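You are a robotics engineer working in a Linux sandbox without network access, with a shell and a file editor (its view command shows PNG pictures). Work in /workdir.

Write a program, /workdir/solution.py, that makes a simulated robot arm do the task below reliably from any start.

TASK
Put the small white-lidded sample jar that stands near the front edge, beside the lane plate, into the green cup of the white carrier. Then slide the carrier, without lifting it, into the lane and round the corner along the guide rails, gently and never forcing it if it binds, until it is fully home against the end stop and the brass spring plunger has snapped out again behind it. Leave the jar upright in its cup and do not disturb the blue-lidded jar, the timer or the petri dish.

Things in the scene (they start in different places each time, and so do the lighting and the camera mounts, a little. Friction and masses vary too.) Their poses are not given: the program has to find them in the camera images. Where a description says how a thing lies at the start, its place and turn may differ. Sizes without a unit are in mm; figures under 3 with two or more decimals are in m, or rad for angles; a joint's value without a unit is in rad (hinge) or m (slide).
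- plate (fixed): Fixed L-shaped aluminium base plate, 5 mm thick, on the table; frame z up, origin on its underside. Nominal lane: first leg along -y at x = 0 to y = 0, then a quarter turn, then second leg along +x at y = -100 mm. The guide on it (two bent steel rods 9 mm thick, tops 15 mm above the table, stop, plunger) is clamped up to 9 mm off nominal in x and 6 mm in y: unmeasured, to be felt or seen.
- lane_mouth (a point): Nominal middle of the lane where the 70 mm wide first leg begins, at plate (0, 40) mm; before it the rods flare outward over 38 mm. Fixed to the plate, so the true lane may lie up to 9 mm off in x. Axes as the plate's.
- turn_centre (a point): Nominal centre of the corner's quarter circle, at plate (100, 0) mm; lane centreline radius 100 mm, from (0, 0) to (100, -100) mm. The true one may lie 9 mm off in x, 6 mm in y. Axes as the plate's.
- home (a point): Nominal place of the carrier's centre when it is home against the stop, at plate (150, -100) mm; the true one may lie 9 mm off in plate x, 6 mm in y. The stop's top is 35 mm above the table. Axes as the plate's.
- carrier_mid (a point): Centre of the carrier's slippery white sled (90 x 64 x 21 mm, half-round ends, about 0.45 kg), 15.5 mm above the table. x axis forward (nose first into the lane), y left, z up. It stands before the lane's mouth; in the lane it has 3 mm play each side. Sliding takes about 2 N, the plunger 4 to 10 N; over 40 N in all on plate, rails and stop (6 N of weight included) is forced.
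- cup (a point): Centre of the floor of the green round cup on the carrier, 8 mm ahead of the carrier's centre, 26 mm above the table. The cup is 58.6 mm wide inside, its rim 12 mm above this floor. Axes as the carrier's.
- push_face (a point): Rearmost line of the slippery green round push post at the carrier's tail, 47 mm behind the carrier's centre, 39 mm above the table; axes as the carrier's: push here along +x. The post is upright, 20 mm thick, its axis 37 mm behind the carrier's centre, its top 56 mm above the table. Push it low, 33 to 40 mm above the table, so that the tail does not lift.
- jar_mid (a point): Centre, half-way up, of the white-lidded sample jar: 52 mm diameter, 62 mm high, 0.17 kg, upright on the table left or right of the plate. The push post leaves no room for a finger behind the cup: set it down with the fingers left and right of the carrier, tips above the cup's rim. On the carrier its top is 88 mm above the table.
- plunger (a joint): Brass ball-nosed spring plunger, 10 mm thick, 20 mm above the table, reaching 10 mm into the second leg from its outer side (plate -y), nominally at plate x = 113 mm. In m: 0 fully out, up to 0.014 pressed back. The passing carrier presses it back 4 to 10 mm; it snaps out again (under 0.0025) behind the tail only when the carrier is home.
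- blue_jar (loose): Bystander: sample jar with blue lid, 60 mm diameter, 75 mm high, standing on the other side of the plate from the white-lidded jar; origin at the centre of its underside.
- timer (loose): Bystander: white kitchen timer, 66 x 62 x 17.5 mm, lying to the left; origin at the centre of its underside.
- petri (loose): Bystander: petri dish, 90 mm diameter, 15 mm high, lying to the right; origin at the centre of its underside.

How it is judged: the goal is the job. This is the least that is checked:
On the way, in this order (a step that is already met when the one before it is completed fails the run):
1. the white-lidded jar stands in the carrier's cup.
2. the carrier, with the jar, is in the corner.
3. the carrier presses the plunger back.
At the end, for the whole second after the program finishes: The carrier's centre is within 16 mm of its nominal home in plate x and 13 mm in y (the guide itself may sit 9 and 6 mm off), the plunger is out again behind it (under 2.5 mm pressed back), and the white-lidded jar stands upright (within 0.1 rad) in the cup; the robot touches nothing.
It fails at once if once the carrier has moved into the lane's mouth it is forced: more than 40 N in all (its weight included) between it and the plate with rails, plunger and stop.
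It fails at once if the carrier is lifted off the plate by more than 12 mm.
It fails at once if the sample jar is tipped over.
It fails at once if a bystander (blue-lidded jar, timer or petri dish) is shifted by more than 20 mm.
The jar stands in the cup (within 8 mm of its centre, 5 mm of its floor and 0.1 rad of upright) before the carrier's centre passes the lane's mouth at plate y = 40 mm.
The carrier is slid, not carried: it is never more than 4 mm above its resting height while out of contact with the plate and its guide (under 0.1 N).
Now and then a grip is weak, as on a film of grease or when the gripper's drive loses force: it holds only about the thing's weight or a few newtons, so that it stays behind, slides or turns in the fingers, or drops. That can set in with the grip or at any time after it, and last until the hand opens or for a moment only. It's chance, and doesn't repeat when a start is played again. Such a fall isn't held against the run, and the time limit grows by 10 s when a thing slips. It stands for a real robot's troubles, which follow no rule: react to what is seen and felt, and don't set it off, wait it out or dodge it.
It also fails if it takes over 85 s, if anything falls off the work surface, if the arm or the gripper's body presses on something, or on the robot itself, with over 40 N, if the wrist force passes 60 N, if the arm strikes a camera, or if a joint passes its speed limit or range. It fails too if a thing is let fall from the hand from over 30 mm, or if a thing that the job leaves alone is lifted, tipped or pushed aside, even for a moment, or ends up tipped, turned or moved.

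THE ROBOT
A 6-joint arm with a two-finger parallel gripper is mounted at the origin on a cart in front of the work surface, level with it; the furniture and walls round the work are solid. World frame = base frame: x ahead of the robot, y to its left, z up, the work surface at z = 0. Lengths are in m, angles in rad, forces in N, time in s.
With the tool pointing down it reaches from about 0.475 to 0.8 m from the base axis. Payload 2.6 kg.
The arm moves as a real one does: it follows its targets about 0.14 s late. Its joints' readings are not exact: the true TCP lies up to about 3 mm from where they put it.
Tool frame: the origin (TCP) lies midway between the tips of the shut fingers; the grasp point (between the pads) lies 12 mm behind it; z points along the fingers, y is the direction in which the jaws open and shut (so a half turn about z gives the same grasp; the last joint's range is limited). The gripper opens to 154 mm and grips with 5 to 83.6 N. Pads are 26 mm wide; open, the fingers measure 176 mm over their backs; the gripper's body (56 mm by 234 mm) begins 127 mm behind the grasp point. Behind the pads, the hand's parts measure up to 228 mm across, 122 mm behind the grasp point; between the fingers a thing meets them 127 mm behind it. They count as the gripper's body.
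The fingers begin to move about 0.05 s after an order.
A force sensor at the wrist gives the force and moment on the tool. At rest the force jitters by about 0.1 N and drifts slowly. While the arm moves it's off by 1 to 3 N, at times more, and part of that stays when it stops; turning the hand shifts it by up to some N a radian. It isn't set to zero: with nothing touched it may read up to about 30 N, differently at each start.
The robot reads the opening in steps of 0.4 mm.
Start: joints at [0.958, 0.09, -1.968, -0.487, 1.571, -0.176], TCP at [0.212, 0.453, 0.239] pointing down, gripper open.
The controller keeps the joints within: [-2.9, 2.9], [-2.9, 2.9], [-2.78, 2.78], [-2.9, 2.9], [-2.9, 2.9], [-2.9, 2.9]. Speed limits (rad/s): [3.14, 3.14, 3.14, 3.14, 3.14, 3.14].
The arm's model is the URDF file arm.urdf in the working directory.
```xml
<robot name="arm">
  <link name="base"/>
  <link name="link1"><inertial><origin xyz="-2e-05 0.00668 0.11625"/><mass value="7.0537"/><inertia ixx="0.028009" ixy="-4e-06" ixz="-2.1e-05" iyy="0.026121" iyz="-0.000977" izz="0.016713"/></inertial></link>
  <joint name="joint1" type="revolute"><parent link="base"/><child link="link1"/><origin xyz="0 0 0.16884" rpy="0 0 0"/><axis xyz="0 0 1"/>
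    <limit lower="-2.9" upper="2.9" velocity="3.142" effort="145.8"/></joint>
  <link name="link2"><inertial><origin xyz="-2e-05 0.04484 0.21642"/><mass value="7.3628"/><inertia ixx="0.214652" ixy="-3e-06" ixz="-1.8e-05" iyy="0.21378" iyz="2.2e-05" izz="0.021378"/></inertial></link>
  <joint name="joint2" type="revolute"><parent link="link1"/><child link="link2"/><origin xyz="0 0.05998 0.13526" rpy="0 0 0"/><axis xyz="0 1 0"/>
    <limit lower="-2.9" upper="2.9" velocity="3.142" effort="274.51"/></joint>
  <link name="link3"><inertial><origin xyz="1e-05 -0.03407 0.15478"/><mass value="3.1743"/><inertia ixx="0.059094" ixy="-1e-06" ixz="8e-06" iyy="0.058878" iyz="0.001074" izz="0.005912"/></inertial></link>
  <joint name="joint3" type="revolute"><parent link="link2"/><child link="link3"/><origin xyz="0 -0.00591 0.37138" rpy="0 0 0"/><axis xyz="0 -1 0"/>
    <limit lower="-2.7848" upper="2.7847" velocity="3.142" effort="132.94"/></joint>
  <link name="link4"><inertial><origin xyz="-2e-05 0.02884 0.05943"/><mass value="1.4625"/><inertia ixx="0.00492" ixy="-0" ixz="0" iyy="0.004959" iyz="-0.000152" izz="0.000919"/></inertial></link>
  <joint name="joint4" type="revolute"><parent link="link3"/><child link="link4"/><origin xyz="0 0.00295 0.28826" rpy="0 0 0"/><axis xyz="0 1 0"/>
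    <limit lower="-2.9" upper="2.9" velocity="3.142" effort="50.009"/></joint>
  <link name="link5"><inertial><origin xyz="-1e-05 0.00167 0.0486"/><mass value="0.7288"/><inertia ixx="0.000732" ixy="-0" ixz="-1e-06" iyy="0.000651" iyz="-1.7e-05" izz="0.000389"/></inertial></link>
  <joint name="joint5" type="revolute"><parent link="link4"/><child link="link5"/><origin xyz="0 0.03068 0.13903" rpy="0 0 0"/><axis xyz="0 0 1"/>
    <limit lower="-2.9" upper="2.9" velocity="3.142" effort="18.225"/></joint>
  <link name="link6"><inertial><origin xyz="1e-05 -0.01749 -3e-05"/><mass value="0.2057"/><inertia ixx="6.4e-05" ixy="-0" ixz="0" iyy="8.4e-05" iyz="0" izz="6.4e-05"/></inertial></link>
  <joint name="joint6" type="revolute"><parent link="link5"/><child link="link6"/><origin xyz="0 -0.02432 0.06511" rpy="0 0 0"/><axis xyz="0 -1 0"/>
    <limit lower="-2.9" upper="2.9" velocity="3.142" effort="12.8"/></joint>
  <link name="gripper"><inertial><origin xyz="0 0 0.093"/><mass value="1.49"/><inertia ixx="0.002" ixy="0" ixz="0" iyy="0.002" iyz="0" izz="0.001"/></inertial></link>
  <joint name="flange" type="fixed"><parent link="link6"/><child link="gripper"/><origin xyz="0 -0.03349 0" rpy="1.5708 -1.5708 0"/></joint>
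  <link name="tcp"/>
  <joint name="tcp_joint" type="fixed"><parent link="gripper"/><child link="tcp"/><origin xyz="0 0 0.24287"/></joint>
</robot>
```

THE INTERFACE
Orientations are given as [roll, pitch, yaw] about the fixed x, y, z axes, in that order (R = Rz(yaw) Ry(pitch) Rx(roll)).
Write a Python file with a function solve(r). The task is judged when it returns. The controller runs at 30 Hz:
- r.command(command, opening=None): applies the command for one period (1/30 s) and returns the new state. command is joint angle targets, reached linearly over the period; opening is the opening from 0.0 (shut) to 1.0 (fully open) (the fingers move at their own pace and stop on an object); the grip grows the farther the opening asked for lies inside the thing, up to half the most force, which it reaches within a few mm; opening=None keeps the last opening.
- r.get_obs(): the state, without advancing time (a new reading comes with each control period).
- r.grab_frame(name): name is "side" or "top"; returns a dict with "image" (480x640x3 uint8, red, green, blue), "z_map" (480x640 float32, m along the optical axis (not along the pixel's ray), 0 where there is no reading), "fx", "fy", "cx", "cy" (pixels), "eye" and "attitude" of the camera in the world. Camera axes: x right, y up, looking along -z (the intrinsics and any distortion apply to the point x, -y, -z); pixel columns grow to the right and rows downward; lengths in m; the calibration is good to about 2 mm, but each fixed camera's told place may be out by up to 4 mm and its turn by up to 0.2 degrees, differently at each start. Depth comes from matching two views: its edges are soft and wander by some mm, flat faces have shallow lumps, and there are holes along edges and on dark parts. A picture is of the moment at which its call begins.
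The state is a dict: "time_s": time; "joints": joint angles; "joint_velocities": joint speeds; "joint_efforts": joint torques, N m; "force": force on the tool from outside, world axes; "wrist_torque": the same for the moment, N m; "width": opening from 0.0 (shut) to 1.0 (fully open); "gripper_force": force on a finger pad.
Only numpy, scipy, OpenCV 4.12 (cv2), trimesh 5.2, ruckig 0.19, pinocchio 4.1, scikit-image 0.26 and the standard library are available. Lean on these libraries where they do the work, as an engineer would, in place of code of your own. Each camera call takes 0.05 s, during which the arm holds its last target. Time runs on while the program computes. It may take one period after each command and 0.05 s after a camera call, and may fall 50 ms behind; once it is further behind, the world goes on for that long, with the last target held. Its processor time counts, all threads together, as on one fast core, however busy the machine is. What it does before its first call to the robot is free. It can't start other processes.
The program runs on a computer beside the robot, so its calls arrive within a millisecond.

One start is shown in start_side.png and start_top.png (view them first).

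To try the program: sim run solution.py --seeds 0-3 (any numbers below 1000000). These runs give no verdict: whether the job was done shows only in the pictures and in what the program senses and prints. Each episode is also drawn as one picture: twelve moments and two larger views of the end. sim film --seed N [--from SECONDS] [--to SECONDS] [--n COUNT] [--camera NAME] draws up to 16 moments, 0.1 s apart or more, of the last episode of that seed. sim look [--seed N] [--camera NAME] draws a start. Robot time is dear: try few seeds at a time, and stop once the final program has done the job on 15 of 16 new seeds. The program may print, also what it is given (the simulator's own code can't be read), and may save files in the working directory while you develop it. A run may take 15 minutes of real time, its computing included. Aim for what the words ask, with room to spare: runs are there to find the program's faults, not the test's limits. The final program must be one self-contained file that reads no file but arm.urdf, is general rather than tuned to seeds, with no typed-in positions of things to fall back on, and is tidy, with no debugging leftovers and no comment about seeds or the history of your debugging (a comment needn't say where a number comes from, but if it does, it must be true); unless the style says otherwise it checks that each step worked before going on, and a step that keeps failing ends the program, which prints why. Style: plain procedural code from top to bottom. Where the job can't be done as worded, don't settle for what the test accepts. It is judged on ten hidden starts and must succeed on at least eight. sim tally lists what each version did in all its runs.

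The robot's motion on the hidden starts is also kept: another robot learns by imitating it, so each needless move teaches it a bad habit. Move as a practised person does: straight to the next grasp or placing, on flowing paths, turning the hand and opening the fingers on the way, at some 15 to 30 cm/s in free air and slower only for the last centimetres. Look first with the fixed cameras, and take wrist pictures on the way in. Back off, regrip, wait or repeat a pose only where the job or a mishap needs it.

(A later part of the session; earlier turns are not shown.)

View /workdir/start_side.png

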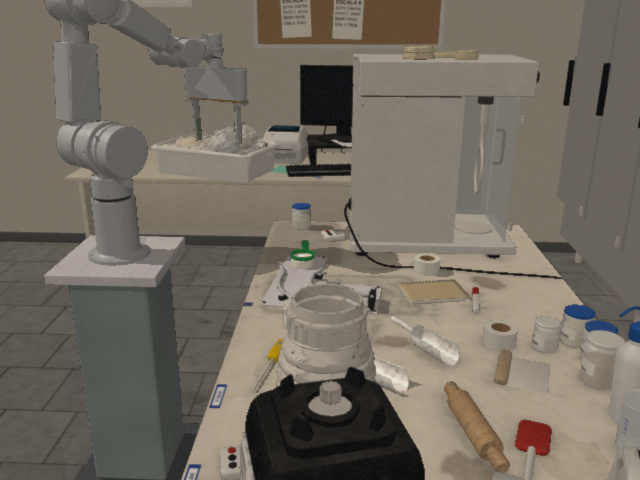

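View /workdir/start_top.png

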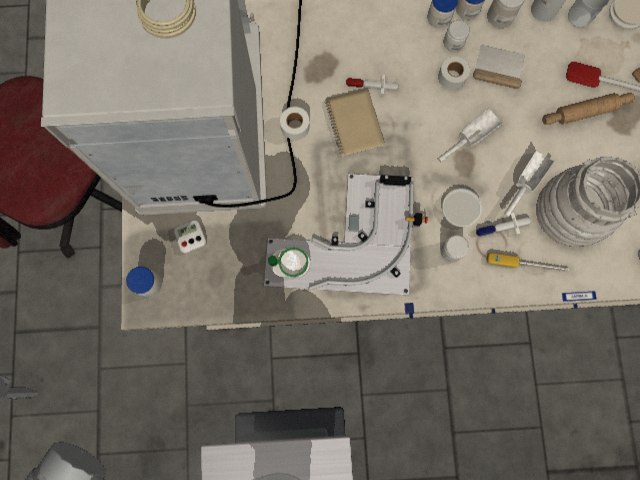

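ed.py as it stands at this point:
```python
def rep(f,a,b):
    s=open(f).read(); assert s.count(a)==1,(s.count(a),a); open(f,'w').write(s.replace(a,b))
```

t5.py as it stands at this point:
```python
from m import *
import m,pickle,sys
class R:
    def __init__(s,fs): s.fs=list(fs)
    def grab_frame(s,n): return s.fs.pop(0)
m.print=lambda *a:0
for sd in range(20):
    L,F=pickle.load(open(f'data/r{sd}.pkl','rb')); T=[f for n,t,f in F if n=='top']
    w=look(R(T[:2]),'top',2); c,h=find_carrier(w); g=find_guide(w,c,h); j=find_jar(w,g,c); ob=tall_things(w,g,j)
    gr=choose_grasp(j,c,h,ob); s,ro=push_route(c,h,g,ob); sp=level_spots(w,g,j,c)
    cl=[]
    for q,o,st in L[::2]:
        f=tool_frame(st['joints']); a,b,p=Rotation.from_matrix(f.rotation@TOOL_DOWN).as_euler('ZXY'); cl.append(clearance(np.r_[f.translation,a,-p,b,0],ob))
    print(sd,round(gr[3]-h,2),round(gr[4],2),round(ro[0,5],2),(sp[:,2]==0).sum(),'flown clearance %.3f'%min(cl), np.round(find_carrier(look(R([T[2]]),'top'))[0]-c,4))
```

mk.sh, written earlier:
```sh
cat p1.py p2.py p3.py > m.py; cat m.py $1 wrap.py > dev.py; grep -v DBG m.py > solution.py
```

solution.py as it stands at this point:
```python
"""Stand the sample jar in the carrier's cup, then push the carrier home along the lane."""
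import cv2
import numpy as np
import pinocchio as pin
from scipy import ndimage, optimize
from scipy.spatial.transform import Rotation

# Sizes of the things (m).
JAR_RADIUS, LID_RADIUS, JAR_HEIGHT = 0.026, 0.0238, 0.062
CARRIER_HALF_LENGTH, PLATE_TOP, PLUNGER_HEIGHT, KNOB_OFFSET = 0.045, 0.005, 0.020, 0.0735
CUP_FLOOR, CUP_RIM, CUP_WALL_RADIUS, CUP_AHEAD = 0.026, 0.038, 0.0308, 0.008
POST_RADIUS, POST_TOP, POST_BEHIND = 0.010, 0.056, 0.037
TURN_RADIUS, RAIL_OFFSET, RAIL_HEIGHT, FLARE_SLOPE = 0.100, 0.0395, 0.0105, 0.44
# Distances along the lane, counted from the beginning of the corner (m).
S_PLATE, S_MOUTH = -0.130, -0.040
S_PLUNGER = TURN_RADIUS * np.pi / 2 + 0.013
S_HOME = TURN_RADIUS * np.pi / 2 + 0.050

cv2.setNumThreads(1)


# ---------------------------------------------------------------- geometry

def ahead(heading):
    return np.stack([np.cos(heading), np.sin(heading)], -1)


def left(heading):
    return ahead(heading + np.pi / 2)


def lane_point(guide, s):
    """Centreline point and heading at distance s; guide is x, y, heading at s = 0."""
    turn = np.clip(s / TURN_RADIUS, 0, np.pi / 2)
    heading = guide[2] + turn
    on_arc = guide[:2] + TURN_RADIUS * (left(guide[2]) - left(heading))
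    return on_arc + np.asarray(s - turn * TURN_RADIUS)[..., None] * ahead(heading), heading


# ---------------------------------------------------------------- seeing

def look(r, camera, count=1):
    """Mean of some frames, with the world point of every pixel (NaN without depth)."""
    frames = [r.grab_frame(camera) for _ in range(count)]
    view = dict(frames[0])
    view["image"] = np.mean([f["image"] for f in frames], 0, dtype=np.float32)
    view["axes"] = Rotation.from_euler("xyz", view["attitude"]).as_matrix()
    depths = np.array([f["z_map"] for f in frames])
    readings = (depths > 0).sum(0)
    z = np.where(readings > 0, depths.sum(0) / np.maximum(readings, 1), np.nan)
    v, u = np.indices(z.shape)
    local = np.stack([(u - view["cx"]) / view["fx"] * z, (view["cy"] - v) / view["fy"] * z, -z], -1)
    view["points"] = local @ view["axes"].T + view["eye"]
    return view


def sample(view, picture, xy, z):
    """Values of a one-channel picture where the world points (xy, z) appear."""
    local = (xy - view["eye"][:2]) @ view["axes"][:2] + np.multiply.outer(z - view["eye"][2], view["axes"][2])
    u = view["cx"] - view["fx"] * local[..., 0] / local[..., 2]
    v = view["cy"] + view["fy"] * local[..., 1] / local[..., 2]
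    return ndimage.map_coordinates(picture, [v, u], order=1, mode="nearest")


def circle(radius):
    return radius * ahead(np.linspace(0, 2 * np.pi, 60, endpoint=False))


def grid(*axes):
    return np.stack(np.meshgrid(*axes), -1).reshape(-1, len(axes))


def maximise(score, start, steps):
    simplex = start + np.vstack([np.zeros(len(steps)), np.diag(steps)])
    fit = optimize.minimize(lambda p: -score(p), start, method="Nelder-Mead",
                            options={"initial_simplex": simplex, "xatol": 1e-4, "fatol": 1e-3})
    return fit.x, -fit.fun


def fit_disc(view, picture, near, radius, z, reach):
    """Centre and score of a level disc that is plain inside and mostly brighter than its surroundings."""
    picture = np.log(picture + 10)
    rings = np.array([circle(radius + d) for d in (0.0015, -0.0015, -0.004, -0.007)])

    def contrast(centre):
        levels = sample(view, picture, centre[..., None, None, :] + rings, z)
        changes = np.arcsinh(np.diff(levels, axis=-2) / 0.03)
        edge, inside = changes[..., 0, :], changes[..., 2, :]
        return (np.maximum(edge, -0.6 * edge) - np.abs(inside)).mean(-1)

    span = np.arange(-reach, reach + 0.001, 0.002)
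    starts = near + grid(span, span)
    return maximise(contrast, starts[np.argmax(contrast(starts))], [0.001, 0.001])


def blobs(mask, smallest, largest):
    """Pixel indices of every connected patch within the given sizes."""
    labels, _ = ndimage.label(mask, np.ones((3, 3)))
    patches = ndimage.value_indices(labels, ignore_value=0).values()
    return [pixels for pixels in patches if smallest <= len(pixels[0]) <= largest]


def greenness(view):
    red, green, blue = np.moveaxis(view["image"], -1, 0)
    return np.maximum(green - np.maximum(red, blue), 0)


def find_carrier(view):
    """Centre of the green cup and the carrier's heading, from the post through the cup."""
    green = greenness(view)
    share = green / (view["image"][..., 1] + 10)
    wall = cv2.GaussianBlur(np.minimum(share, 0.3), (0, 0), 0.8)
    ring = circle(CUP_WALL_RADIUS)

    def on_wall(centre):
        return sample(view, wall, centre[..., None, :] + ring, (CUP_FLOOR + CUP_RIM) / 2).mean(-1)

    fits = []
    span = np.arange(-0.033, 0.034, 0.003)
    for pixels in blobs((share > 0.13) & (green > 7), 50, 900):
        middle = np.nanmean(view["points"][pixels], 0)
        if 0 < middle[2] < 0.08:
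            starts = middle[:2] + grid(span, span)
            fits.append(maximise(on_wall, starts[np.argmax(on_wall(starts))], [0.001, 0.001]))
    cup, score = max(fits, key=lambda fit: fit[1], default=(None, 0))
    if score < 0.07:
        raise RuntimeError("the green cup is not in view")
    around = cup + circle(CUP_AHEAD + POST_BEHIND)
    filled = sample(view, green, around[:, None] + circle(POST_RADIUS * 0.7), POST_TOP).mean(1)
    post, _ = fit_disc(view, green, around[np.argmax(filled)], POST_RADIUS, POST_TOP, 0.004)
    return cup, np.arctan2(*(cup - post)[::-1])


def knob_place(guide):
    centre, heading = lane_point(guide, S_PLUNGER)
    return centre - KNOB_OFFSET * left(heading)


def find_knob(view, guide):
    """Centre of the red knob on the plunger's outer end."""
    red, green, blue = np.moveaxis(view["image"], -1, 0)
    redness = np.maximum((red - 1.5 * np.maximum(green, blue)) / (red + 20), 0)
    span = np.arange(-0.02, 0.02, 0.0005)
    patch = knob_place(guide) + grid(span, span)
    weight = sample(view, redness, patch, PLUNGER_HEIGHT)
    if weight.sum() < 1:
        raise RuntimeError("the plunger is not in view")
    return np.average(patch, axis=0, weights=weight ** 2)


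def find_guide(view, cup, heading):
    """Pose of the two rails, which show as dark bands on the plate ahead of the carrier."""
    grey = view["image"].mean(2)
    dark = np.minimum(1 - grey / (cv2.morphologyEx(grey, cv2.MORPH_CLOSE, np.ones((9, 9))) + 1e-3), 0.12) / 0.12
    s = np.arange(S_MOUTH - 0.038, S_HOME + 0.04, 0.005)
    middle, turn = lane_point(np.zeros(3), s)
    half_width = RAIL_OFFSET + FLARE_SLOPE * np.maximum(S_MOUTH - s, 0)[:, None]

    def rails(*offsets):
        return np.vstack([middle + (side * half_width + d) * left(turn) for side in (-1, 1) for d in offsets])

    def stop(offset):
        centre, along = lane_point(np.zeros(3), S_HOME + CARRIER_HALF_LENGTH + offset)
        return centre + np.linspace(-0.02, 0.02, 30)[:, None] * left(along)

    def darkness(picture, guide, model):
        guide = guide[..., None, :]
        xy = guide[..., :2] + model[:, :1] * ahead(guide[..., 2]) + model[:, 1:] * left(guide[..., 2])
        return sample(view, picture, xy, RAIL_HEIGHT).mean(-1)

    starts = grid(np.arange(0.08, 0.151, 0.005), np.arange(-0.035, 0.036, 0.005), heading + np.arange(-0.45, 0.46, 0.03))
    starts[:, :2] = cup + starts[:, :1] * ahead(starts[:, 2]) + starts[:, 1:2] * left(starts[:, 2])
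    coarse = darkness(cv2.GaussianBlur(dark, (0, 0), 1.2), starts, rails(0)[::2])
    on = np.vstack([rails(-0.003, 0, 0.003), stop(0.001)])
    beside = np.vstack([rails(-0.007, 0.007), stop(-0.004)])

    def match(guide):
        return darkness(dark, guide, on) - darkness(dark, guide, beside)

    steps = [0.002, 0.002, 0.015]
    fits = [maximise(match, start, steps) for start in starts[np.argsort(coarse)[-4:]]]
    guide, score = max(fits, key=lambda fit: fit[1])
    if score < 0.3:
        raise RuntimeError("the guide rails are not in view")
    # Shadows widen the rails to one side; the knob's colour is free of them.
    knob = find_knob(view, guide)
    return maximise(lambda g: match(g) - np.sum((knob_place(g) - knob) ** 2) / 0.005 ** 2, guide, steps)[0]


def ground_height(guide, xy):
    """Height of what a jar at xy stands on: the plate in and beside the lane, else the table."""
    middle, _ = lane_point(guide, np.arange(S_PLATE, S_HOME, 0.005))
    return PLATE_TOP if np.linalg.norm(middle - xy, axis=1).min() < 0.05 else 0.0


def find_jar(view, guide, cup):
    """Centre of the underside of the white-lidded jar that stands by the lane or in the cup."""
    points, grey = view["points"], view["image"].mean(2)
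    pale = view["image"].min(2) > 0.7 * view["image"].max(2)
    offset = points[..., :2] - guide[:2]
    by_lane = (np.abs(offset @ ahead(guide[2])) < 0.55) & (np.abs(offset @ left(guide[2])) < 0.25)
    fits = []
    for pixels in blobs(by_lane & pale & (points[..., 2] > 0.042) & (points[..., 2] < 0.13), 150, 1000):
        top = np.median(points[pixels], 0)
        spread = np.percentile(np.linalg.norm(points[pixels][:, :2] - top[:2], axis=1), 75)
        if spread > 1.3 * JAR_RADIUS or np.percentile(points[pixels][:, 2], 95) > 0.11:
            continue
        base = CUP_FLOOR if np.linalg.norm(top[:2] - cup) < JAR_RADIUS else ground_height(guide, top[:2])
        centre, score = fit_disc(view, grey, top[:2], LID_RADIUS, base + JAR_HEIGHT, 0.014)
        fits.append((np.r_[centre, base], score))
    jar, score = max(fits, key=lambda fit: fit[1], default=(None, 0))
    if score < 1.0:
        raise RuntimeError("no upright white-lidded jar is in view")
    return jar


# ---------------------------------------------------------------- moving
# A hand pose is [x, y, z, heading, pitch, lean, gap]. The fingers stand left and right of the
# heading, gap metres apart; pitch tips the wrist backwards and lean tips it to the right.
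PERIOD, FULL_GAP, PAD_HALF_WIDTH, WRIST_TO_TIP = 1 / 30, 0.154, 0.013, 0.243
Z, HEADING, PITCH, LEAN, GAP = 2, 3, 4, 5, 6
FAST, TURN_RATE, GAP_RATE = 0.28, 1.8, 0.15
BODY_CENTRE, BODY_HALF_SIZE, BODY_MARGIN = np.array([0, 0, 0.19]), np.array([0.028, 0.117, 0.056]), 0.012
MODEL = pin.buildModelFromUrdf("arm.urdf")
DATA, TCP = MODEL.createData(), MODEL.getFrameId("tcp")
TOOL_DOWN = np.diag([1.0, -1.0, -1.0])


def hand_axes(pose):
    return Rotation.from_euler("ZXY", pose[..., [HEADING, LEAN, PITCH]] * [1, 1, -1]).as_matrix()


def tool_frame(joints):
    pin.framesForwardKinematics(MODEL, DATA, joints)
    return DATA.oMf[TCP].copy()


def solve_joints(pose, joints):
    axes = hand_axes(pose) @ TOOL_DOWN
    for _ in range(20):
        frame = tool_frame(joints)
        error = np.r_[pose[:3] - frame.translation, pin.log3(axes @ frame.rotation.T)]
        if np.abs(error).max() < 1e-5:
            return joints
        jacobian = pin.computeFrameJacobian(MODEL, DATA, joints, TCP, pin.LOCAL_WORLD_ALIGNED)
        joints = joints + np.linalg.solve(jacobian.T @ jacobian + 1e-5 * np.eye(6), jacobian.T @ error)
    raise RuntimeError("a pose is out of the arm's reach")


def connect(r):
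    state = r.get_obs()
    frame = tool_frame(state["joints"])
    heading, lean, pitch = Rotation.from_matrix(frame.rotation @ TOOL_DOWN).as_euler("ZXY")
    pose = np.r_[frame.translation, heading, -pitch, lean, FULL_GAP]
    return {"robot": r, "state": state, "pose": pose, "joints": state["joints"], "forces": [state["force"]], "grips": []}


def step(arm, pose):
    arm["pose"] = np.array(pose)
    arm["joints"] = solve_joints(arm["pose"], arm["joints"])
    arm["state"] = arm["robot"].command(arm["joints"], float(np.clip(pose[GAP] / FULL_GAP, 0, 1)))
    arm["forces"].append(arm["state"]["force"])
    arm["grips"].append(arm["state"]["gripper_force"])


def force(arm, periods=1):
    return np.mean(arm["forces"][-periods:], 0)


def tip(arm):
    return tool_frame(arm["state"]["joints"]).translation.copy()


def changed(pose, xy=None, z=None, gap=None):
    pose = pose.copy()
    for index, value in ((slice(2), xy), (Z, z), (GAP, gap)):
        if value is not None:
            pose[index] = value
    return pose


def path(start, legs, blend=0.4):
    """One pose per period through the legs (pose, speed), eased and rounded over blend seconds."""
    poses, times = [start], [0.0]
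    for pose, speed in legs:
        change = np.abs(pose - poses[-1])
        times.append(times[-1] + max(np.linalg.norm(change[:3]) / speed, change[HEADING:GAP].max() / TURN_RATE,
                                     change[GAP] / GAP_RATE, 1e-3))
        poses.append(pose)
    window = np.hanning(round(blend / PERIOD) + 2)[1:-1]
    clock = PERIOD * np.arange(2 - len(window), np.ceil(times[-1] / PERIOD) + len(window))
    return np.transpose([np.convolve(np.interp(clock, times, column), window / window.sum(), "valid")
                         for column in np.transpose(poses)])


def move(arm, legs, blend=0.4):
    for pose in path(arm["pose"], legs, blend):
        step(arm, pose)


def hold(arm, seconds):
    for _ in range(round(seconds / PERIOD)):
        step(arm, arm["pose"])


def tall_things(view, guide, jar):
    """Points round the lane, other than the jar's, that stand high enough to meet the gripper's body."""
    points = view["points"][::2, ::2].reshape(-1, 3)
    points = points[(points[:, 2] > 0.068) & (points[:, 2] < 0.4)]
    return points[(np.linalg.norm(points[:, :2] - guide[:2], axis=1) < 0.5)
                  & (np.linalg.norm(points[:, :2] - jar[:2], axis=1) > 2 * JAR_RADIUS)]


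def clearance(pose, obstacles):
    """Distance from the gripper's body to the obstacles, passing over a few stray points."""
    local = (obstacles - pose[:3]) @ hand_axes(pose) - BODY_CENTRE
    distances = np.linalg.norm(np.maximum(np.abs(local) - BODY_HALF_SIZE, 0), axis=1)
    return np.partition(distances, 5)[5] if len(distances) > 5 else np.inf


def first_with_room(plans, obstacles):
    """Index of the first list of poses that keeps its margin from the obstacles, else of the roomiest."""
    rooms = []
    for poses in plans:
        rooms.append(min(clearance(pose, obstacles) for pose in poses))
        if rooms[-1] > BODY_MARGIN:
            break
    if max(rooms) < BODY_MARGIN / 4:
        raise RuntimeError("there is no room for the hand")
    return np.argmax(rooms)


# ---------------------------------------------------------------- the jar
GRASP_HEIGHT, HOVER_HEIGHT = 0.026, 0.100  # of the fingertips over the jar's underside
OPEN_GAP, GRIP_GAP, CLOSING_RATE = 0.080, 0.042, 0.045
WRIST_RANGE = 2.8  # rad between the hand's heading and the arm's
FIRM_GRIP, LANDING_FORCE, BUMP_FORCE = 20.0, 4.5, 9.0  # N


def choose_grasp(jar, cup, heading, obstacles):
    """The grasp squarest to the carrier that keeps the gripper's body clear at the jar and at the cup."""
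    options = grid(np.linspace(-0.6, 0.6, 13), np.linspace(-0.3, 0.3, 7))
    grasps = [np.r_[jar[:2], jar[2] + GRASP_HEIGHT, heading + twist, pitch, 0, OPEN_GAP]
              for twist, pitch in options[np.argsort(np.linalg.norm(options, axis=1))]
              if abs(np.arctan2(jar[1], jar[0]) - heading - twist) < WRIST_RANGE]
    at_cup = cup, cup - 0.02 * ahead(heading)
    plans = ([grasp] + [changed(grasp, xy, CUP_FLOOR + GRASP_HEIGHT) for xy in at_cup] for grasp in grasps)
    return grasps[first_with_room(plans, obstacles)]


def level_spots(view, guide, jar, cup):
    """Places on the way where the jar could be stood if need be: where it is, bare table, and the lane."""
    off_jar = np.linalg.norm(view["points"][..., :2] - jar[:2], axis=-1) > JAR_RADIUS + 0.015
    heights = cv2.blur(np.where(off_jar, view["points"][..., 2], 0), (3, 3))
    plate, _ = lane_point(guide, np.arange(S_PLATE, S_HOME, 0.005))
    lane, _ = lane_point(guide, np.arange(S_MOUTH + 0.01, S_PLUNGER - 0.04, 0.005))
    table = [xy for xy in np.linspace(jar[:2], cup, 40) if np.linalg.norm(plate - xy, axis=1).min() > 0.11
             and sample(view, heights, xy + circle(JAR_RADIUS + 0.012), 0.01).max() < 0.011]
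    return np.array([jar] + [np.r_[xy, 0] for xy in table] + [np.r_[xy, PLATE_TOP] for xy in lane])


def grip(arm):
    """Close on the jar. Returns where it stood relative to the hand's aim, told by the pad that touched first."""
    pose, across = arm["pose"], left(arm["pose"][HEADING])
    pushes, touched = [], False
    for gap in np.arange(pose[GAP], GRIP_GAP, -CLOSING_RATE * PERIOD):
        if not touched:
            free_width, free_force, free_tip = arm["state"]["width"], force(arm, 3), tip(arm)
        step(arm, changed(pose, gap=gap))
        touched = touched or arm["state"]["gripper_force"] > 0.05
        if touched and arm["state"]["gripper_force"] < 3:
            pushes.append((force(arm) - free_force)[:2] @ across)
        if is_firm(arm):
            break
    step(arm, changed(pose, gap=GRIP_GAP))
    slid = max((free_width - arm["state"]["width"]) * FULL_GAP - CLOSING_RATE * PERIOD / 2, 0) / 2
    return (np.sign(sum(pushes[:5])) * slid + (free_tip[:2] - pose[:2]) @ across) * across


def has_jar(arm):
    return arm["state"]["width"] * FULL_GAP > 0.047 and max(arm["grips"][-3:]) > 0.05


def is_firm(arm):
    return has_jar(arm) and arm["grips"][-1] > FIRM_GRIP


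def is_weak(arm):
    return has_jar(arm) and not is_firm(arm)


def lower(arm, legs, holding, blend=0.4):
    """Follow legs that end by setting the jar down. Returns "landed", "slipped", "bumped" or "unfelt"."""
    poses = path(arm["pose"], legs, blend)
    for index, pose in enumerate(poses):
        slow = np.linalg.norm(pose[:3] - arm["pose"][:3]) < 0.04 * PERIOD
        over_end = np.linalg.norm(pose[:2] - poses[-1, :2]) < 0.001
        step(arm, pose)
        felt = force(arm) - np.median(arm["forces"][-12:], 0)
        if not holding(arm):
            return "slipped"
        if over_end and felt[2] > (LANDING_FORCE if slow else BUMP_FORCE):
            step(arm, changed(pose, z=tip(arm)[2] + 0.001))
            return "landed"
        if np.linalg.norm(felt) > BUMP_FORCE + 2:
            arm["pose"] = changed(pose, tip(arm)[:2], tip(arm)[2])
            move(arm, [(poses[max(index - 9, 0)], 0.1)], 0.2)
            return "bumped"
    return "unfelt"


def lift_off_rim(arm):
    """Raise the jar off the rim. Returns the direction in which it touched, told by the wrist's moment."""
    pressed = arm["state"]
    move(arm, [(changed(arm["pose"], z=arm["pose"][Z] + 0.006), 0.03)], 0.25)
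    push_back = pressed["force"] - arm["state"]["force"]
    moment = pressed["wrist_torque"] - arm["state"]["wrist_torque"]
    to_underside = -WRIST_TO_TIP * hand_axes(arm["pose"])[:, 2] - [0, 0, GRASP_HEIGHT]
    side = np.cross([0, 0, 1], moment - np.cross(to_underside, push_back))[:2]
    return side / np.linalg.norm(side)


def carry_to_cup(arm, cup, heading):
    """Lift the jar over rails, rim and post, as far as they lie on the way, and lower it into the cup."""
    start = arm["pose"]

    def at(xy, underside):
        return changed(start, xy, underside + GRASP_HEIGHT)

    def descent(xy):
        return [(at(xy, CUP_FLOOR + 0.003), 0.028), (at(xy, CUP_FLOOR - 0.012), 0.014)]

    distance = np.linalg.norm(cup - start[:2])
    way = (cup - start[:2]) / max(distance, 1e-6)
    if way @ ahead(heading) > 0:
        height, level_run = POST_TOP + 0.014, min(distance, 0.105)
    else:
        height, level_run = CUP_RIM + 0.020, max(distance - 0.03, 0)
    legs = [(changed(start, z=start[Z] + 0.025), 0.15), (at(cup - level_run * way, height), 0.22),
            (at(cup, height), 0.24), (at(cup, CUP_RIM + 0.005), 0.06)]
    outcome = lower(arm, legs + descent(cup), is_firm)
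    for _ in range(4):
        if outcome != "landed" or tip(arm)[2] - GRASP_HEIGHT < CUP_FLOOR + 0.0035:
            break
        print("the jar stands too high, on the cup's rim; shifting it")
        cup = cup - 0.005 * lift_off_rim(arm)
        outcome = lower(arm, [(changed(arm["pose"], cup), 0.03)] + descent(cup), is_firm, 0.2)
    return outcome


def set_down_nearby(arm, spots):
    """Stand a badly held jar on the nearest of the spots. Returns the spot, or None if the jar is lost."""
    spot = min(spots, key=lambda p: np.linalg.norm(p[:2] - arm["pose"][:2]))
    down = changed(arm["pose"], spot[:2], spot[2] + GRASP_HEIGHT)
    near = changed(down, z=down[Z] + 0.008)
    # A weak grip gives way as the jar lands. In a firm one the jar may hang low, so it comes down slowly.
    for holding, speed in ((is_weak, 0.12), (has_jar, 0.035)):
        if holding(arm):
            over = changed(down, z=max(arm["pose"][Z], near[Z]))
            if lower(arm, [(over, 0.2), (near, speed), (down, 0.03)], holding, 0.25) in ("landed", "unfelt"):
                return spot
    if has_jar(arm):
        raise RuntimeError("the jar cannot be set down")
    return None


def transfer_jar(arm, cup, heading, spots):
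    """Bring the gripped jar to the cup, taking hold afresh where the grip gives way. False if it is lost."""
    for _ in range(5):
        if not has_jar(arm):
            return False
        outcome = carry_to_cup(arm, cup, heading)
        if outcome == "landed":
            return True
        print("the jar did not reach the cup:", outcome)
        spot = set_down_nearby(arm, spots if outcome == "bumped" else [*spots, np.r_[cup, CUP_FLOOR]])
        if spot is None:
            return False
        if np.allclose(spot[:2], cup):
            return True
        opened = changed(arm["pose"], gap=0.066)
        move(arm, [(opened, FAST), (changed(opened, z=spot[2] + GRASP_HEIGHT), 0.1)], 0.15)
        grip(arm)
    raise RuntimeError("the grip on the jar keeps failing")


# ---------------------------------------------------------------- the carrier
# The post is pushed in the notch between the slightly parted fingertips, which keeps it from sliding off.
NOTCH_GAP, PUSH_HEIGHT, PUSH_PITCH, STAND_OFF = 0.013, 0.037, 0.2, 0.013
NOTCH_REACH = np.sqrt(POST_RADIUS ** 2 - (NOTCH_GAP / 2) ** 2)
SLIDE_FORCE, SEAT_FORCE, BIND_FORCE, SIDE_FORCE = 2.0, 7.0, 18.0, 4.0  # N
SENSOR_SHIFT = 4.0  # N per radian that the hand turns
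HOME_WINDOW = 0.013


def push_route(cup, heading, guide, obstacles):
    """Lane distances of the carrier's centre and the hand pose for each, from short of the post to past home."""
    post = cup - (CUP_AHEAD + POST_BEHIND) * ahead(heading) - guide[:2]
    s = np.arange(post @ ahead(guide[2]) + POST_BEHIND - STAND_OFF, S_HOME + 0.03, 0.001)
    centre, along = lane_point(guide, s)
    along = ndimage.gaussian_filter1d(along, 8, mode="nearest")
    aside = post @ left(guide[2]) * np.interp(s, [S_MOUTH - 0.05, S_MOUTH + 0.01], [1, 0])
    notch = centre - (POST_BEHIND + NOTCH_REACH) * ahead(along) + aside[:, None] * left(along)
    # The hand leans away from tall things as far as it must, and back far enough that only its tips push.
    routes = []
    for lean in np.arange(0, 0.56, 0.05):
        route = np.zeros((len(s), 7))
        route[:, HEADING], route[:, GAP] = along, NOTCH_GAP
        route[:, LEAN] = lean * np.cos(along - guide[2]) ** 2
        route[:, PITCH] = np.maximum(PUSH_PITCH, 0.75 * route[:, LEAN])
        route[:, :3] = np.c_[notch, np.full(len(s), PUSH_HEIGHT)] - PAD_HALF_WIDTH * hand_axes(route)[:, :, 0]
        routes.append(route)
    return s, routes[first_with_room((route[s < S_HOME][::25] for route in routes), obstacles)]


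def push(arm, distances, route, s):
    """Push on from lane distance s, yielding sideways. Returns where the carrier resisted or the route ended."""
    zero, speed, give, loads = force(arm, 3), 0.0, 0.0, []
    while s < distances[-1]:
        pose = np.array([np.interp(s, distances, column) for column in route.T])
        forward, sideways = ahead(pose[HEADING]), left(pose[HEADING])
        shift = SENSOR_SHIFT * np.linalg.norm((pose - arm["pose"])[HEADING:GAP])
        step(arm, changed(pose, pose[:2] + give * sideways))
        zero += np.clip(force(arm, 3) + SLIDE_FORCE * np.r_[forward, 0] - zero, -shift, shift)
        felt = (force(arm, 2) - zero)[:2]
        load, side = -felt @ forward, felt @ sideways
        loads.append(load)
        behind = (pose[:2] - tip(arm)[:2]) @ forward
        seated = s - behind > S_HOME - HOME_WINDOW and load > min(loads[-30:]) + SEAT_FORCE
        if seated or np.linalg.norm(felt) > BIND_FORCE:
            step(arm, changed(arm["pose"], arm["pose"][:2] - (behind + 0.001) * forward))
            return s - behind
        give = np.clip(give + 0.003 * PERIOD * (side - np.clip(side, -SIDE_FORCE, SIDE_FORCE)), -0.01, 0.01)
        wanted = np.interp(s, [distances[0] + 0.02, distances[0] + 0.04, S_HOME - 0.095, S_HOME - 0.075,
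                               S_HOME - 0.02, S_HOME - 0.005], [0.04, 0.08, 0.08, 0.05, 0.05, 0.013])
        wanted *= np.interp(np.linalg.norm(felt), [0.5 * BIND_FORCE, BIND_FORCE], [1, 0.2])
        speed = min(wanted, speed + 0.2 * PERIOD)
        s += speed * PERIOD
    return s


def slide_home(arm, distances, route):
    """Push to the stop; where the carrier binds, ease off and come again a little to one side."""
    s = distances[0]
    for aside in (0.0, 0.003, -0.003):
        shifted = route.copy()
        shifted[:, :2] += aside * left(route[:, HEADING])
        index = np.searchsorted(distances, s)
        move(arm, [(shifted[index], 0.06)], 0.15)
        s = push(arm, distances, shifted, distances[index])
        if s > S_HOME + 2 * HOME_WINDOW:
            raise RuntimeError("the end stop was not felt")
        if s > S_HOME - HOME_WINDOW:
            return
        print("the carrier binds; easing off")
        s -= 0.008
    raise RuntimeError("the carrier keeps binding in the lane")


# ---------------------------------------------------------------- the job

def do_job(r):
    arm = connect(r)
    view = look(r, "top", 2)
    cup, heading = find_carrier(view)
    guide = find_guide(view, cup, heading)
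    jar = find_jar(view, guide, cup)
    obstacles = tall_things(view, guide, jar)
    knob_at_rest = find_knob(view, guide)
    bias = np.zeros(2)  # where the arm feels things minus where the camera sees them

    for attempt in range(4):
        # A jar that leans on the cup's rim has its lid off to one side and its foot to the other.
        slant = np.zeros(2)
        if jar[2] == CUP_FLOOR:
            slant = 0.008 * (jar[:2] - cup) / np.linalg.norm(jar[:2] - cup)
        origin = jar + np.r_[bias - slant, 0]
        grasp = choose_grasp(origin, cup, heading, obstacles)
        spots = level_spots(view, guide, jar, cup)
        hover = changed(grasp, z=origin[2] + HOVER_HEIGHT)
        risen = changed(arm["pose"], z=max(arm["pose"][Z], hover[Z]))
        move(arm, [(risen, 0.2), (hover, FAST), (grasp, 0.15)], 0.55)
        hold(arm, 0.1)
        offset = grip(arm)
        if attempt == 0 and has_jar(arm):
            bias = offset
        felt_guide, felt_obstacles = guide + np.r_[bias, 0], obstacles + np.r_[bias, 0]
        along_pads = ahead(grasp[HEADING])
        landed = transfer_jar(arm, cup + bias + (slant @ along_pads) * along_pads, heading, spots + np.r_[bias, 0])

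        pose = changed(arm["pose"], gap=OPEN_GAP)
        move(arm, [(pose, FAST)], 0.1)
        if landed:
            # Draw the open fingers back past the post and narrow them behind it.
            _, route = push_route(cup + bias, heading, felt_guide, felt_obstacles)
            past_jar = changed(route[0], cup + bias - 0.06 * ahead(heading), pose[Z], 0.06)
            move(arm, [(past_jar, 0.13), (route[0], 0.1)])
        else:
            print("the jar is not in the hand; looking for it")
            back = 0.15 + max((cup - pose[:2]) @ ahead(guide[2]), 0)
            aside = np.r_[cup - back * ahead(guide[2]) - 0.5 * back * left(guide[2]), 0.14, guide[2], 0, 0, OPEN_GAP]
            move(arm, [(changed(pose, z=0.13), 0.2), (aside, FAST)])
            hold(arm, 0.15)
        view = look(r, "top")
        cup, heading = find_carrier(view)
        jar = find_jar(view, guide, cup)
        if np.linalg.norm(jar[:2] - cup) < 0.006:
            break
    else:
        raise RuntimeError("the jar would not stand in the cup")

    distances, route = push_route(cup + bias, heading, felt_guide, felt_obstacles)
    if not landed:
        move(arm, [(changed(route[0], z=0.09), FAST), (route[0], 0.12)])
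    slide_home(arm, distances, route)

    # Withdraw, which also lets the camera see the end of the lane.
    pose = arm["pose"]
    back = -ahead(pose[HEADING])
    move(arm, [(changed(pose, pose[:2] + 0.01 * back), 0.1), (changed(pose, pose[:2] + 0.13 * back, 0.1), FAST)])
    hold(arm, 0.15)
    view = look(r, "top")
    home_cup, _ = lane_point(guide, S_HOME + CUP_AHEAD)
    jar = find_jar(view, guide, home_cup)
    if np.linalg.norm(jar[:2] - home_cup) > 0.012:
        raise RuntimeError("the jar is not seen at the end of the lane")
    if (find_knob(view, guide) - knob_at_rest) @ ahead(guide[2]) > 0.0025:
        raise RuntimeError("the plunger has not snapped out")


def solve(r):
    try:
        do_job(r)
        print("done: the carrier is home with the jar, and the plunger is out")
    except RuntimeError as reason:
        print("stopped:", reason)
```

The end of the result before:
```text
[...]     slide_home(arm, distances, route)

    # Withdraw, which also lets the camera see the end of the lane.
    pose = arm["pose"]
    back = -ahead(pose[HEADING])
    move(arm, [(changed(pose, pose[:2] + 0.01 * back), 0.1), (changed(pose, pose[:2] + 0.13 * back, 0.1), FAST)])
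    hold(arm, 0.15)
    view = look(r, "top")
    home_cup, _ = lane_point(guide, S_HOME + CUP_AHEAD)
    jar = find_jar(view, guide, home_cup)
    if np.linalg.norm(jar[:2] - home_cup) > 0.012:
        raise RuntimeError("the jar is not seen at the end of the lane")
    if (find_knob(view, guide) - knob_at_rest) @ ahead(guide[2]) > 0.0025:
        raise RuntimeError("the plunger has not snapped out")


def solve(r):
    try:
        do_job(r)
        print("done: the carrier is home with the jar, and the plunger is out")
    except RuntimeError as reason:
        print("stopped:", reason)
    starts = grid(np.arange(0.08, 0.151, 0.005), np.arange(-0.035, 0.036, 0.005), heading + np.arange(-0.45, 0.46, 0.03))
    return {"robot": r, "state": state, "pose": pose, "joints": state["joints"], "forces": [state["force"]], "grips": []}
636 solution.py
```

```bash
cd /workdir; cat > t6.py <<'E'
from m import *
import m,pickle,sys
np.set_printoptions(precision=3,suppress=True)
class R:
    def __init__(s,fs): s.fs=list(fs)
    def grab_frame(s,n): return s.fs.pop(0)
m.print=lambda *a:0
for sd in map(int,sys.argv[1:]):
    L,F=pickle.load(open(f'data/r{sd}.pkl','rb')); T=[f for n,t,f in F if n=='top']
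    w=look(R(T[:2]),'top',2); c,h=find_carrier(w); g=find_guide(w,c,h); j=find_jar(w,g,c); ob=tall_things(w,g,j); ob=ob[ob[:,0]>.4]
    k=max(i for i in range(len(L)) if L[i][2]['gripper_force']>30 and L[i][2]['width']>.3); b=tool_frame(L[k][0]).translation[:2]-c; ob=ob+np.r_[b,0]
    cl=[]
    for q,o,st in L:
        f=tool_frame(st['joints']); l=np.abs((ob-f.translation)@(f.rotation@TOOL_DOWN)-BODY_CENTRE)
        d=np.hypot(np.maximum(np.hypot(l[:,0],np.maximum(l[:,1]-.089,0))-.028,0),np.maximum(l[:,2]-.056,0)); i=np.argsort(d)[5]; cl.append((d[i],st['time_s']-L[k][2]['time_s'],*ob[i]))
    print(sd,b,np.array(min(cl)))
E
python3 t6.py 2 4 7 9 10 11 12 15 16 17 18 19
```

```text
2 [ 0. -0.] [0.016 1.925 0.662 0.174 0.195]
4 [ 0.004 -0.003] [0.017 0.733 0.662 0.04  0.197]
7 [ 0.002 -0.   ] [ 0.008 -1.2    0.66   0.018  0.253]
9 [-0.004  0.   ] [ 0.052 -1.367  0.656  0.015  0.293]
10 [ 0.002 -0.   ] [ 0.014 -0.533  0.66   0.091  0.192]
11 [ 0.008 -0.002] [ 0.01  -1.5    0.658  0.008  0.319]
12 [ 0.003 -0.001] [0.014 0.8   0.662 0.012 0.218]
15 [ 0.005 -0.001] [ 0.007 -1.6    0.66   0.012  0.33 ]
16 [ 0.002 -0.002] [0.014 0.767 0.659 0.031 0.202]
17 [ 0.006 -0.003] [0.013 2.05  0.661 0.12  0.201]
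18 [ 0.003 -0.001] [0.008 0.8   0.663 0.011 0.207]
19 [ 0.003 -0.   ] [ 0.017 -1.567  0.659  0.017  0.272]
```

```bash
cd /workdir; python3 - <<'E'
from ed import rep
rep('p3.py','''    at_cup = cup, cup - 0.02 * ahead(heading)
    plans = ([grasp] + [changed(grasp, xy, CUP_FLOOR + GRASP_HEIGHT) for xy in at_cup] for grasp in grasps)''','''    way = [*np.linspace(jar[:2], cup, 12), cup - 0.025 * ahead(heading)]
    plans = ([grasp] + [changed(grasp, xy, CUP_FLOOR + GRASP_HEIGHT) for xy in way] for grasp in grasps)''')
rep('p3.py',"clear at the jar and at the cup","clear from the jar to the cup")
rep('p1.py',"np.arange(-0.035, 0.036, 0.005), heading","np.arange(-0.035, 0.036, 0.005),\n                  heading")
rep('p2.py','''state["joints"], "forces"''','''state["joints"],\n            "forces"''')
rep('p3.py','''        zero += np.clip''','''        # The sensor's zero wanders as the hand turns, so it is followed, but no faster than that.
        zero += np.clip''')
rep('p3.py','''        wanted = np.interp(s,''','''        # Slower to meet the post, past the plunger, onto the stop, and whenever the force grows.
        wanted = np.interp(s,''')
rep('p3.py','''        grasp = choose_grasp(origin, cup, heading, obstacles)''','''        grasp = choose_grasp(origin, cup + bias, heading, obstacles + np.r_[bias, 0])''')
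E
sh mk.sh && python3 t5.py | cut -d' ' -f1-4 | tr '\n' ';' && sim run solution.py --seeds 100-107 | tee f1.txt
```

```text
undefined set() unused {'_', 'solve'}
0 -0.2 -0.1 0.4;1 0.0 0.0 0.0;2 -0.3 -0.3 0.25;3 0.0 0.0 0.0;4 -0.5 -0.3 0.45;5 0.0 0.0 0.05;6 0.0 0.0 0.15;7 -0.1 -0.2 0.35;8 0.0 0.0 0.0;9 0.0 0.0 0.0;10 0.0 -0.1 0.1;11 0.0 -0.2 0.3;12 -0.2 -0.1 0.25;13 0.0 -0.1 0.15;14 0.0 0.0 0.0;15 -0.2 -0.1 0.4;16 -0.5 -0.3 0.35;17 -0.2 -0.2 0.15;18 -0.1 -0.1 0.35;19 0.0 -0.1 0.25;seed 100: ran (17.57 s, 0.31 s of it while the program computed)
  peaks (forces smoothed over 0.04 s; joint_speed as a share of its limit): {'wrist_N': 9.92, 'joint_speed': 0.6}
  printed:
    done: the carrier is home with the jar, and the plunger is out
seed 101: ran (16.51 s, 0.17 s of it while the program computed)
  peaks (forces smoothed over 0.04 s; joint_speed as a share of its limit): {'wrist_N': 15.37, 'joint_speed': 0.45}
  printed:
    done: the carrier is home with the jar, and the plunger is out
seed 102: ran (16.82 s, 0.22 s of it while the program computed)
  peaks (forces smoothed over 0.04 s; joint_speed as a share of its limit): {'wrist_N': 12.4, 'joint_speed': 0.46}
  printed:
    done: the carrier is home with the jar, and the plunger is out
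seed 103: ran (19.49 s, 0.16 s of it while the program computed)
  peaks (forces smoothed over 0.04 s; joint_speed as a share of its limit): {'wrist_N': 14.69, 'joint_speed': 0.34}
  printed:
    done: the carrier is home with the jar, and the plunger is out
seed 104: ran (18.52 s, 0.16 s of it while the program computed)
  peaks (forces smoothed over 0.04 s; joint_speed as a share of its limit): {'wrist_N': 42.36, 'joint_speed': 0.41}
  printed:
    the jar did not reach the cup: slipped
    done: the carrier is home with the jar, and the plunger is out
seed 105: ran (18.65 s, 0.18 s of it while the program computed)
  peaks (forces smoothed over 0.04 s; joint_speed as a share of its limit): {'wrist_N': 12.64, 'joint_speed': 0.34}
  printed:
    done: the carrier is home with the jar, and the plunger is out
seed 106: ran (16.62 s, 0.12 s of it while the program computed)
  peaks (forces smoothed over 0.04 s; joint_speed as a share of its limit): {'wrist_N': 13.04, 'joint_speed': 0.41}
  printed:
    done: the carrier is home with the jar, and the plunger is out
seed 107: ran (16.63 s, 0.17 s of it while the program computed)
  peaks (forces smoothed over 0.04 s; joint_speed as a share of its limit): {'wrist_N': 12.1, 'joint_speed': 0.42}
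  printed:
    done: the carrier is home with the jar, and the plunger is out
seed 100 drawn, picture: /workdir/pics/film_55_100.png
seed 101 drawn, picture: /workdir/pics/film_55_101.png
seed 102 drawn, picture: /workdir/pics/film_55_102.png
seed 103 drawn, picture: /workdir/pics/film_55_103.png
seed 104 drawn, picture: /workdir/pics/film_55_104.png
seed 105 drawn, picture: /workdir/pics/film_55_105.png
seed 106 drawn, picture: /workdir/pics/film_55_106.png
seed 107 drawn, picture: /workdir/pics/film_55_107.png
8 run
```

```bash
cd /workdir; sim film --seed 104 --from 3.7 --to 8.2 --n 16 --camera side | tee o.txt; cp $(grep -o '/workdir/[^ ]*png' o.txt|head -1) b.png
```

View /workdir/b.png

```text
picture: /workdir/pics/part_0_104.png
```

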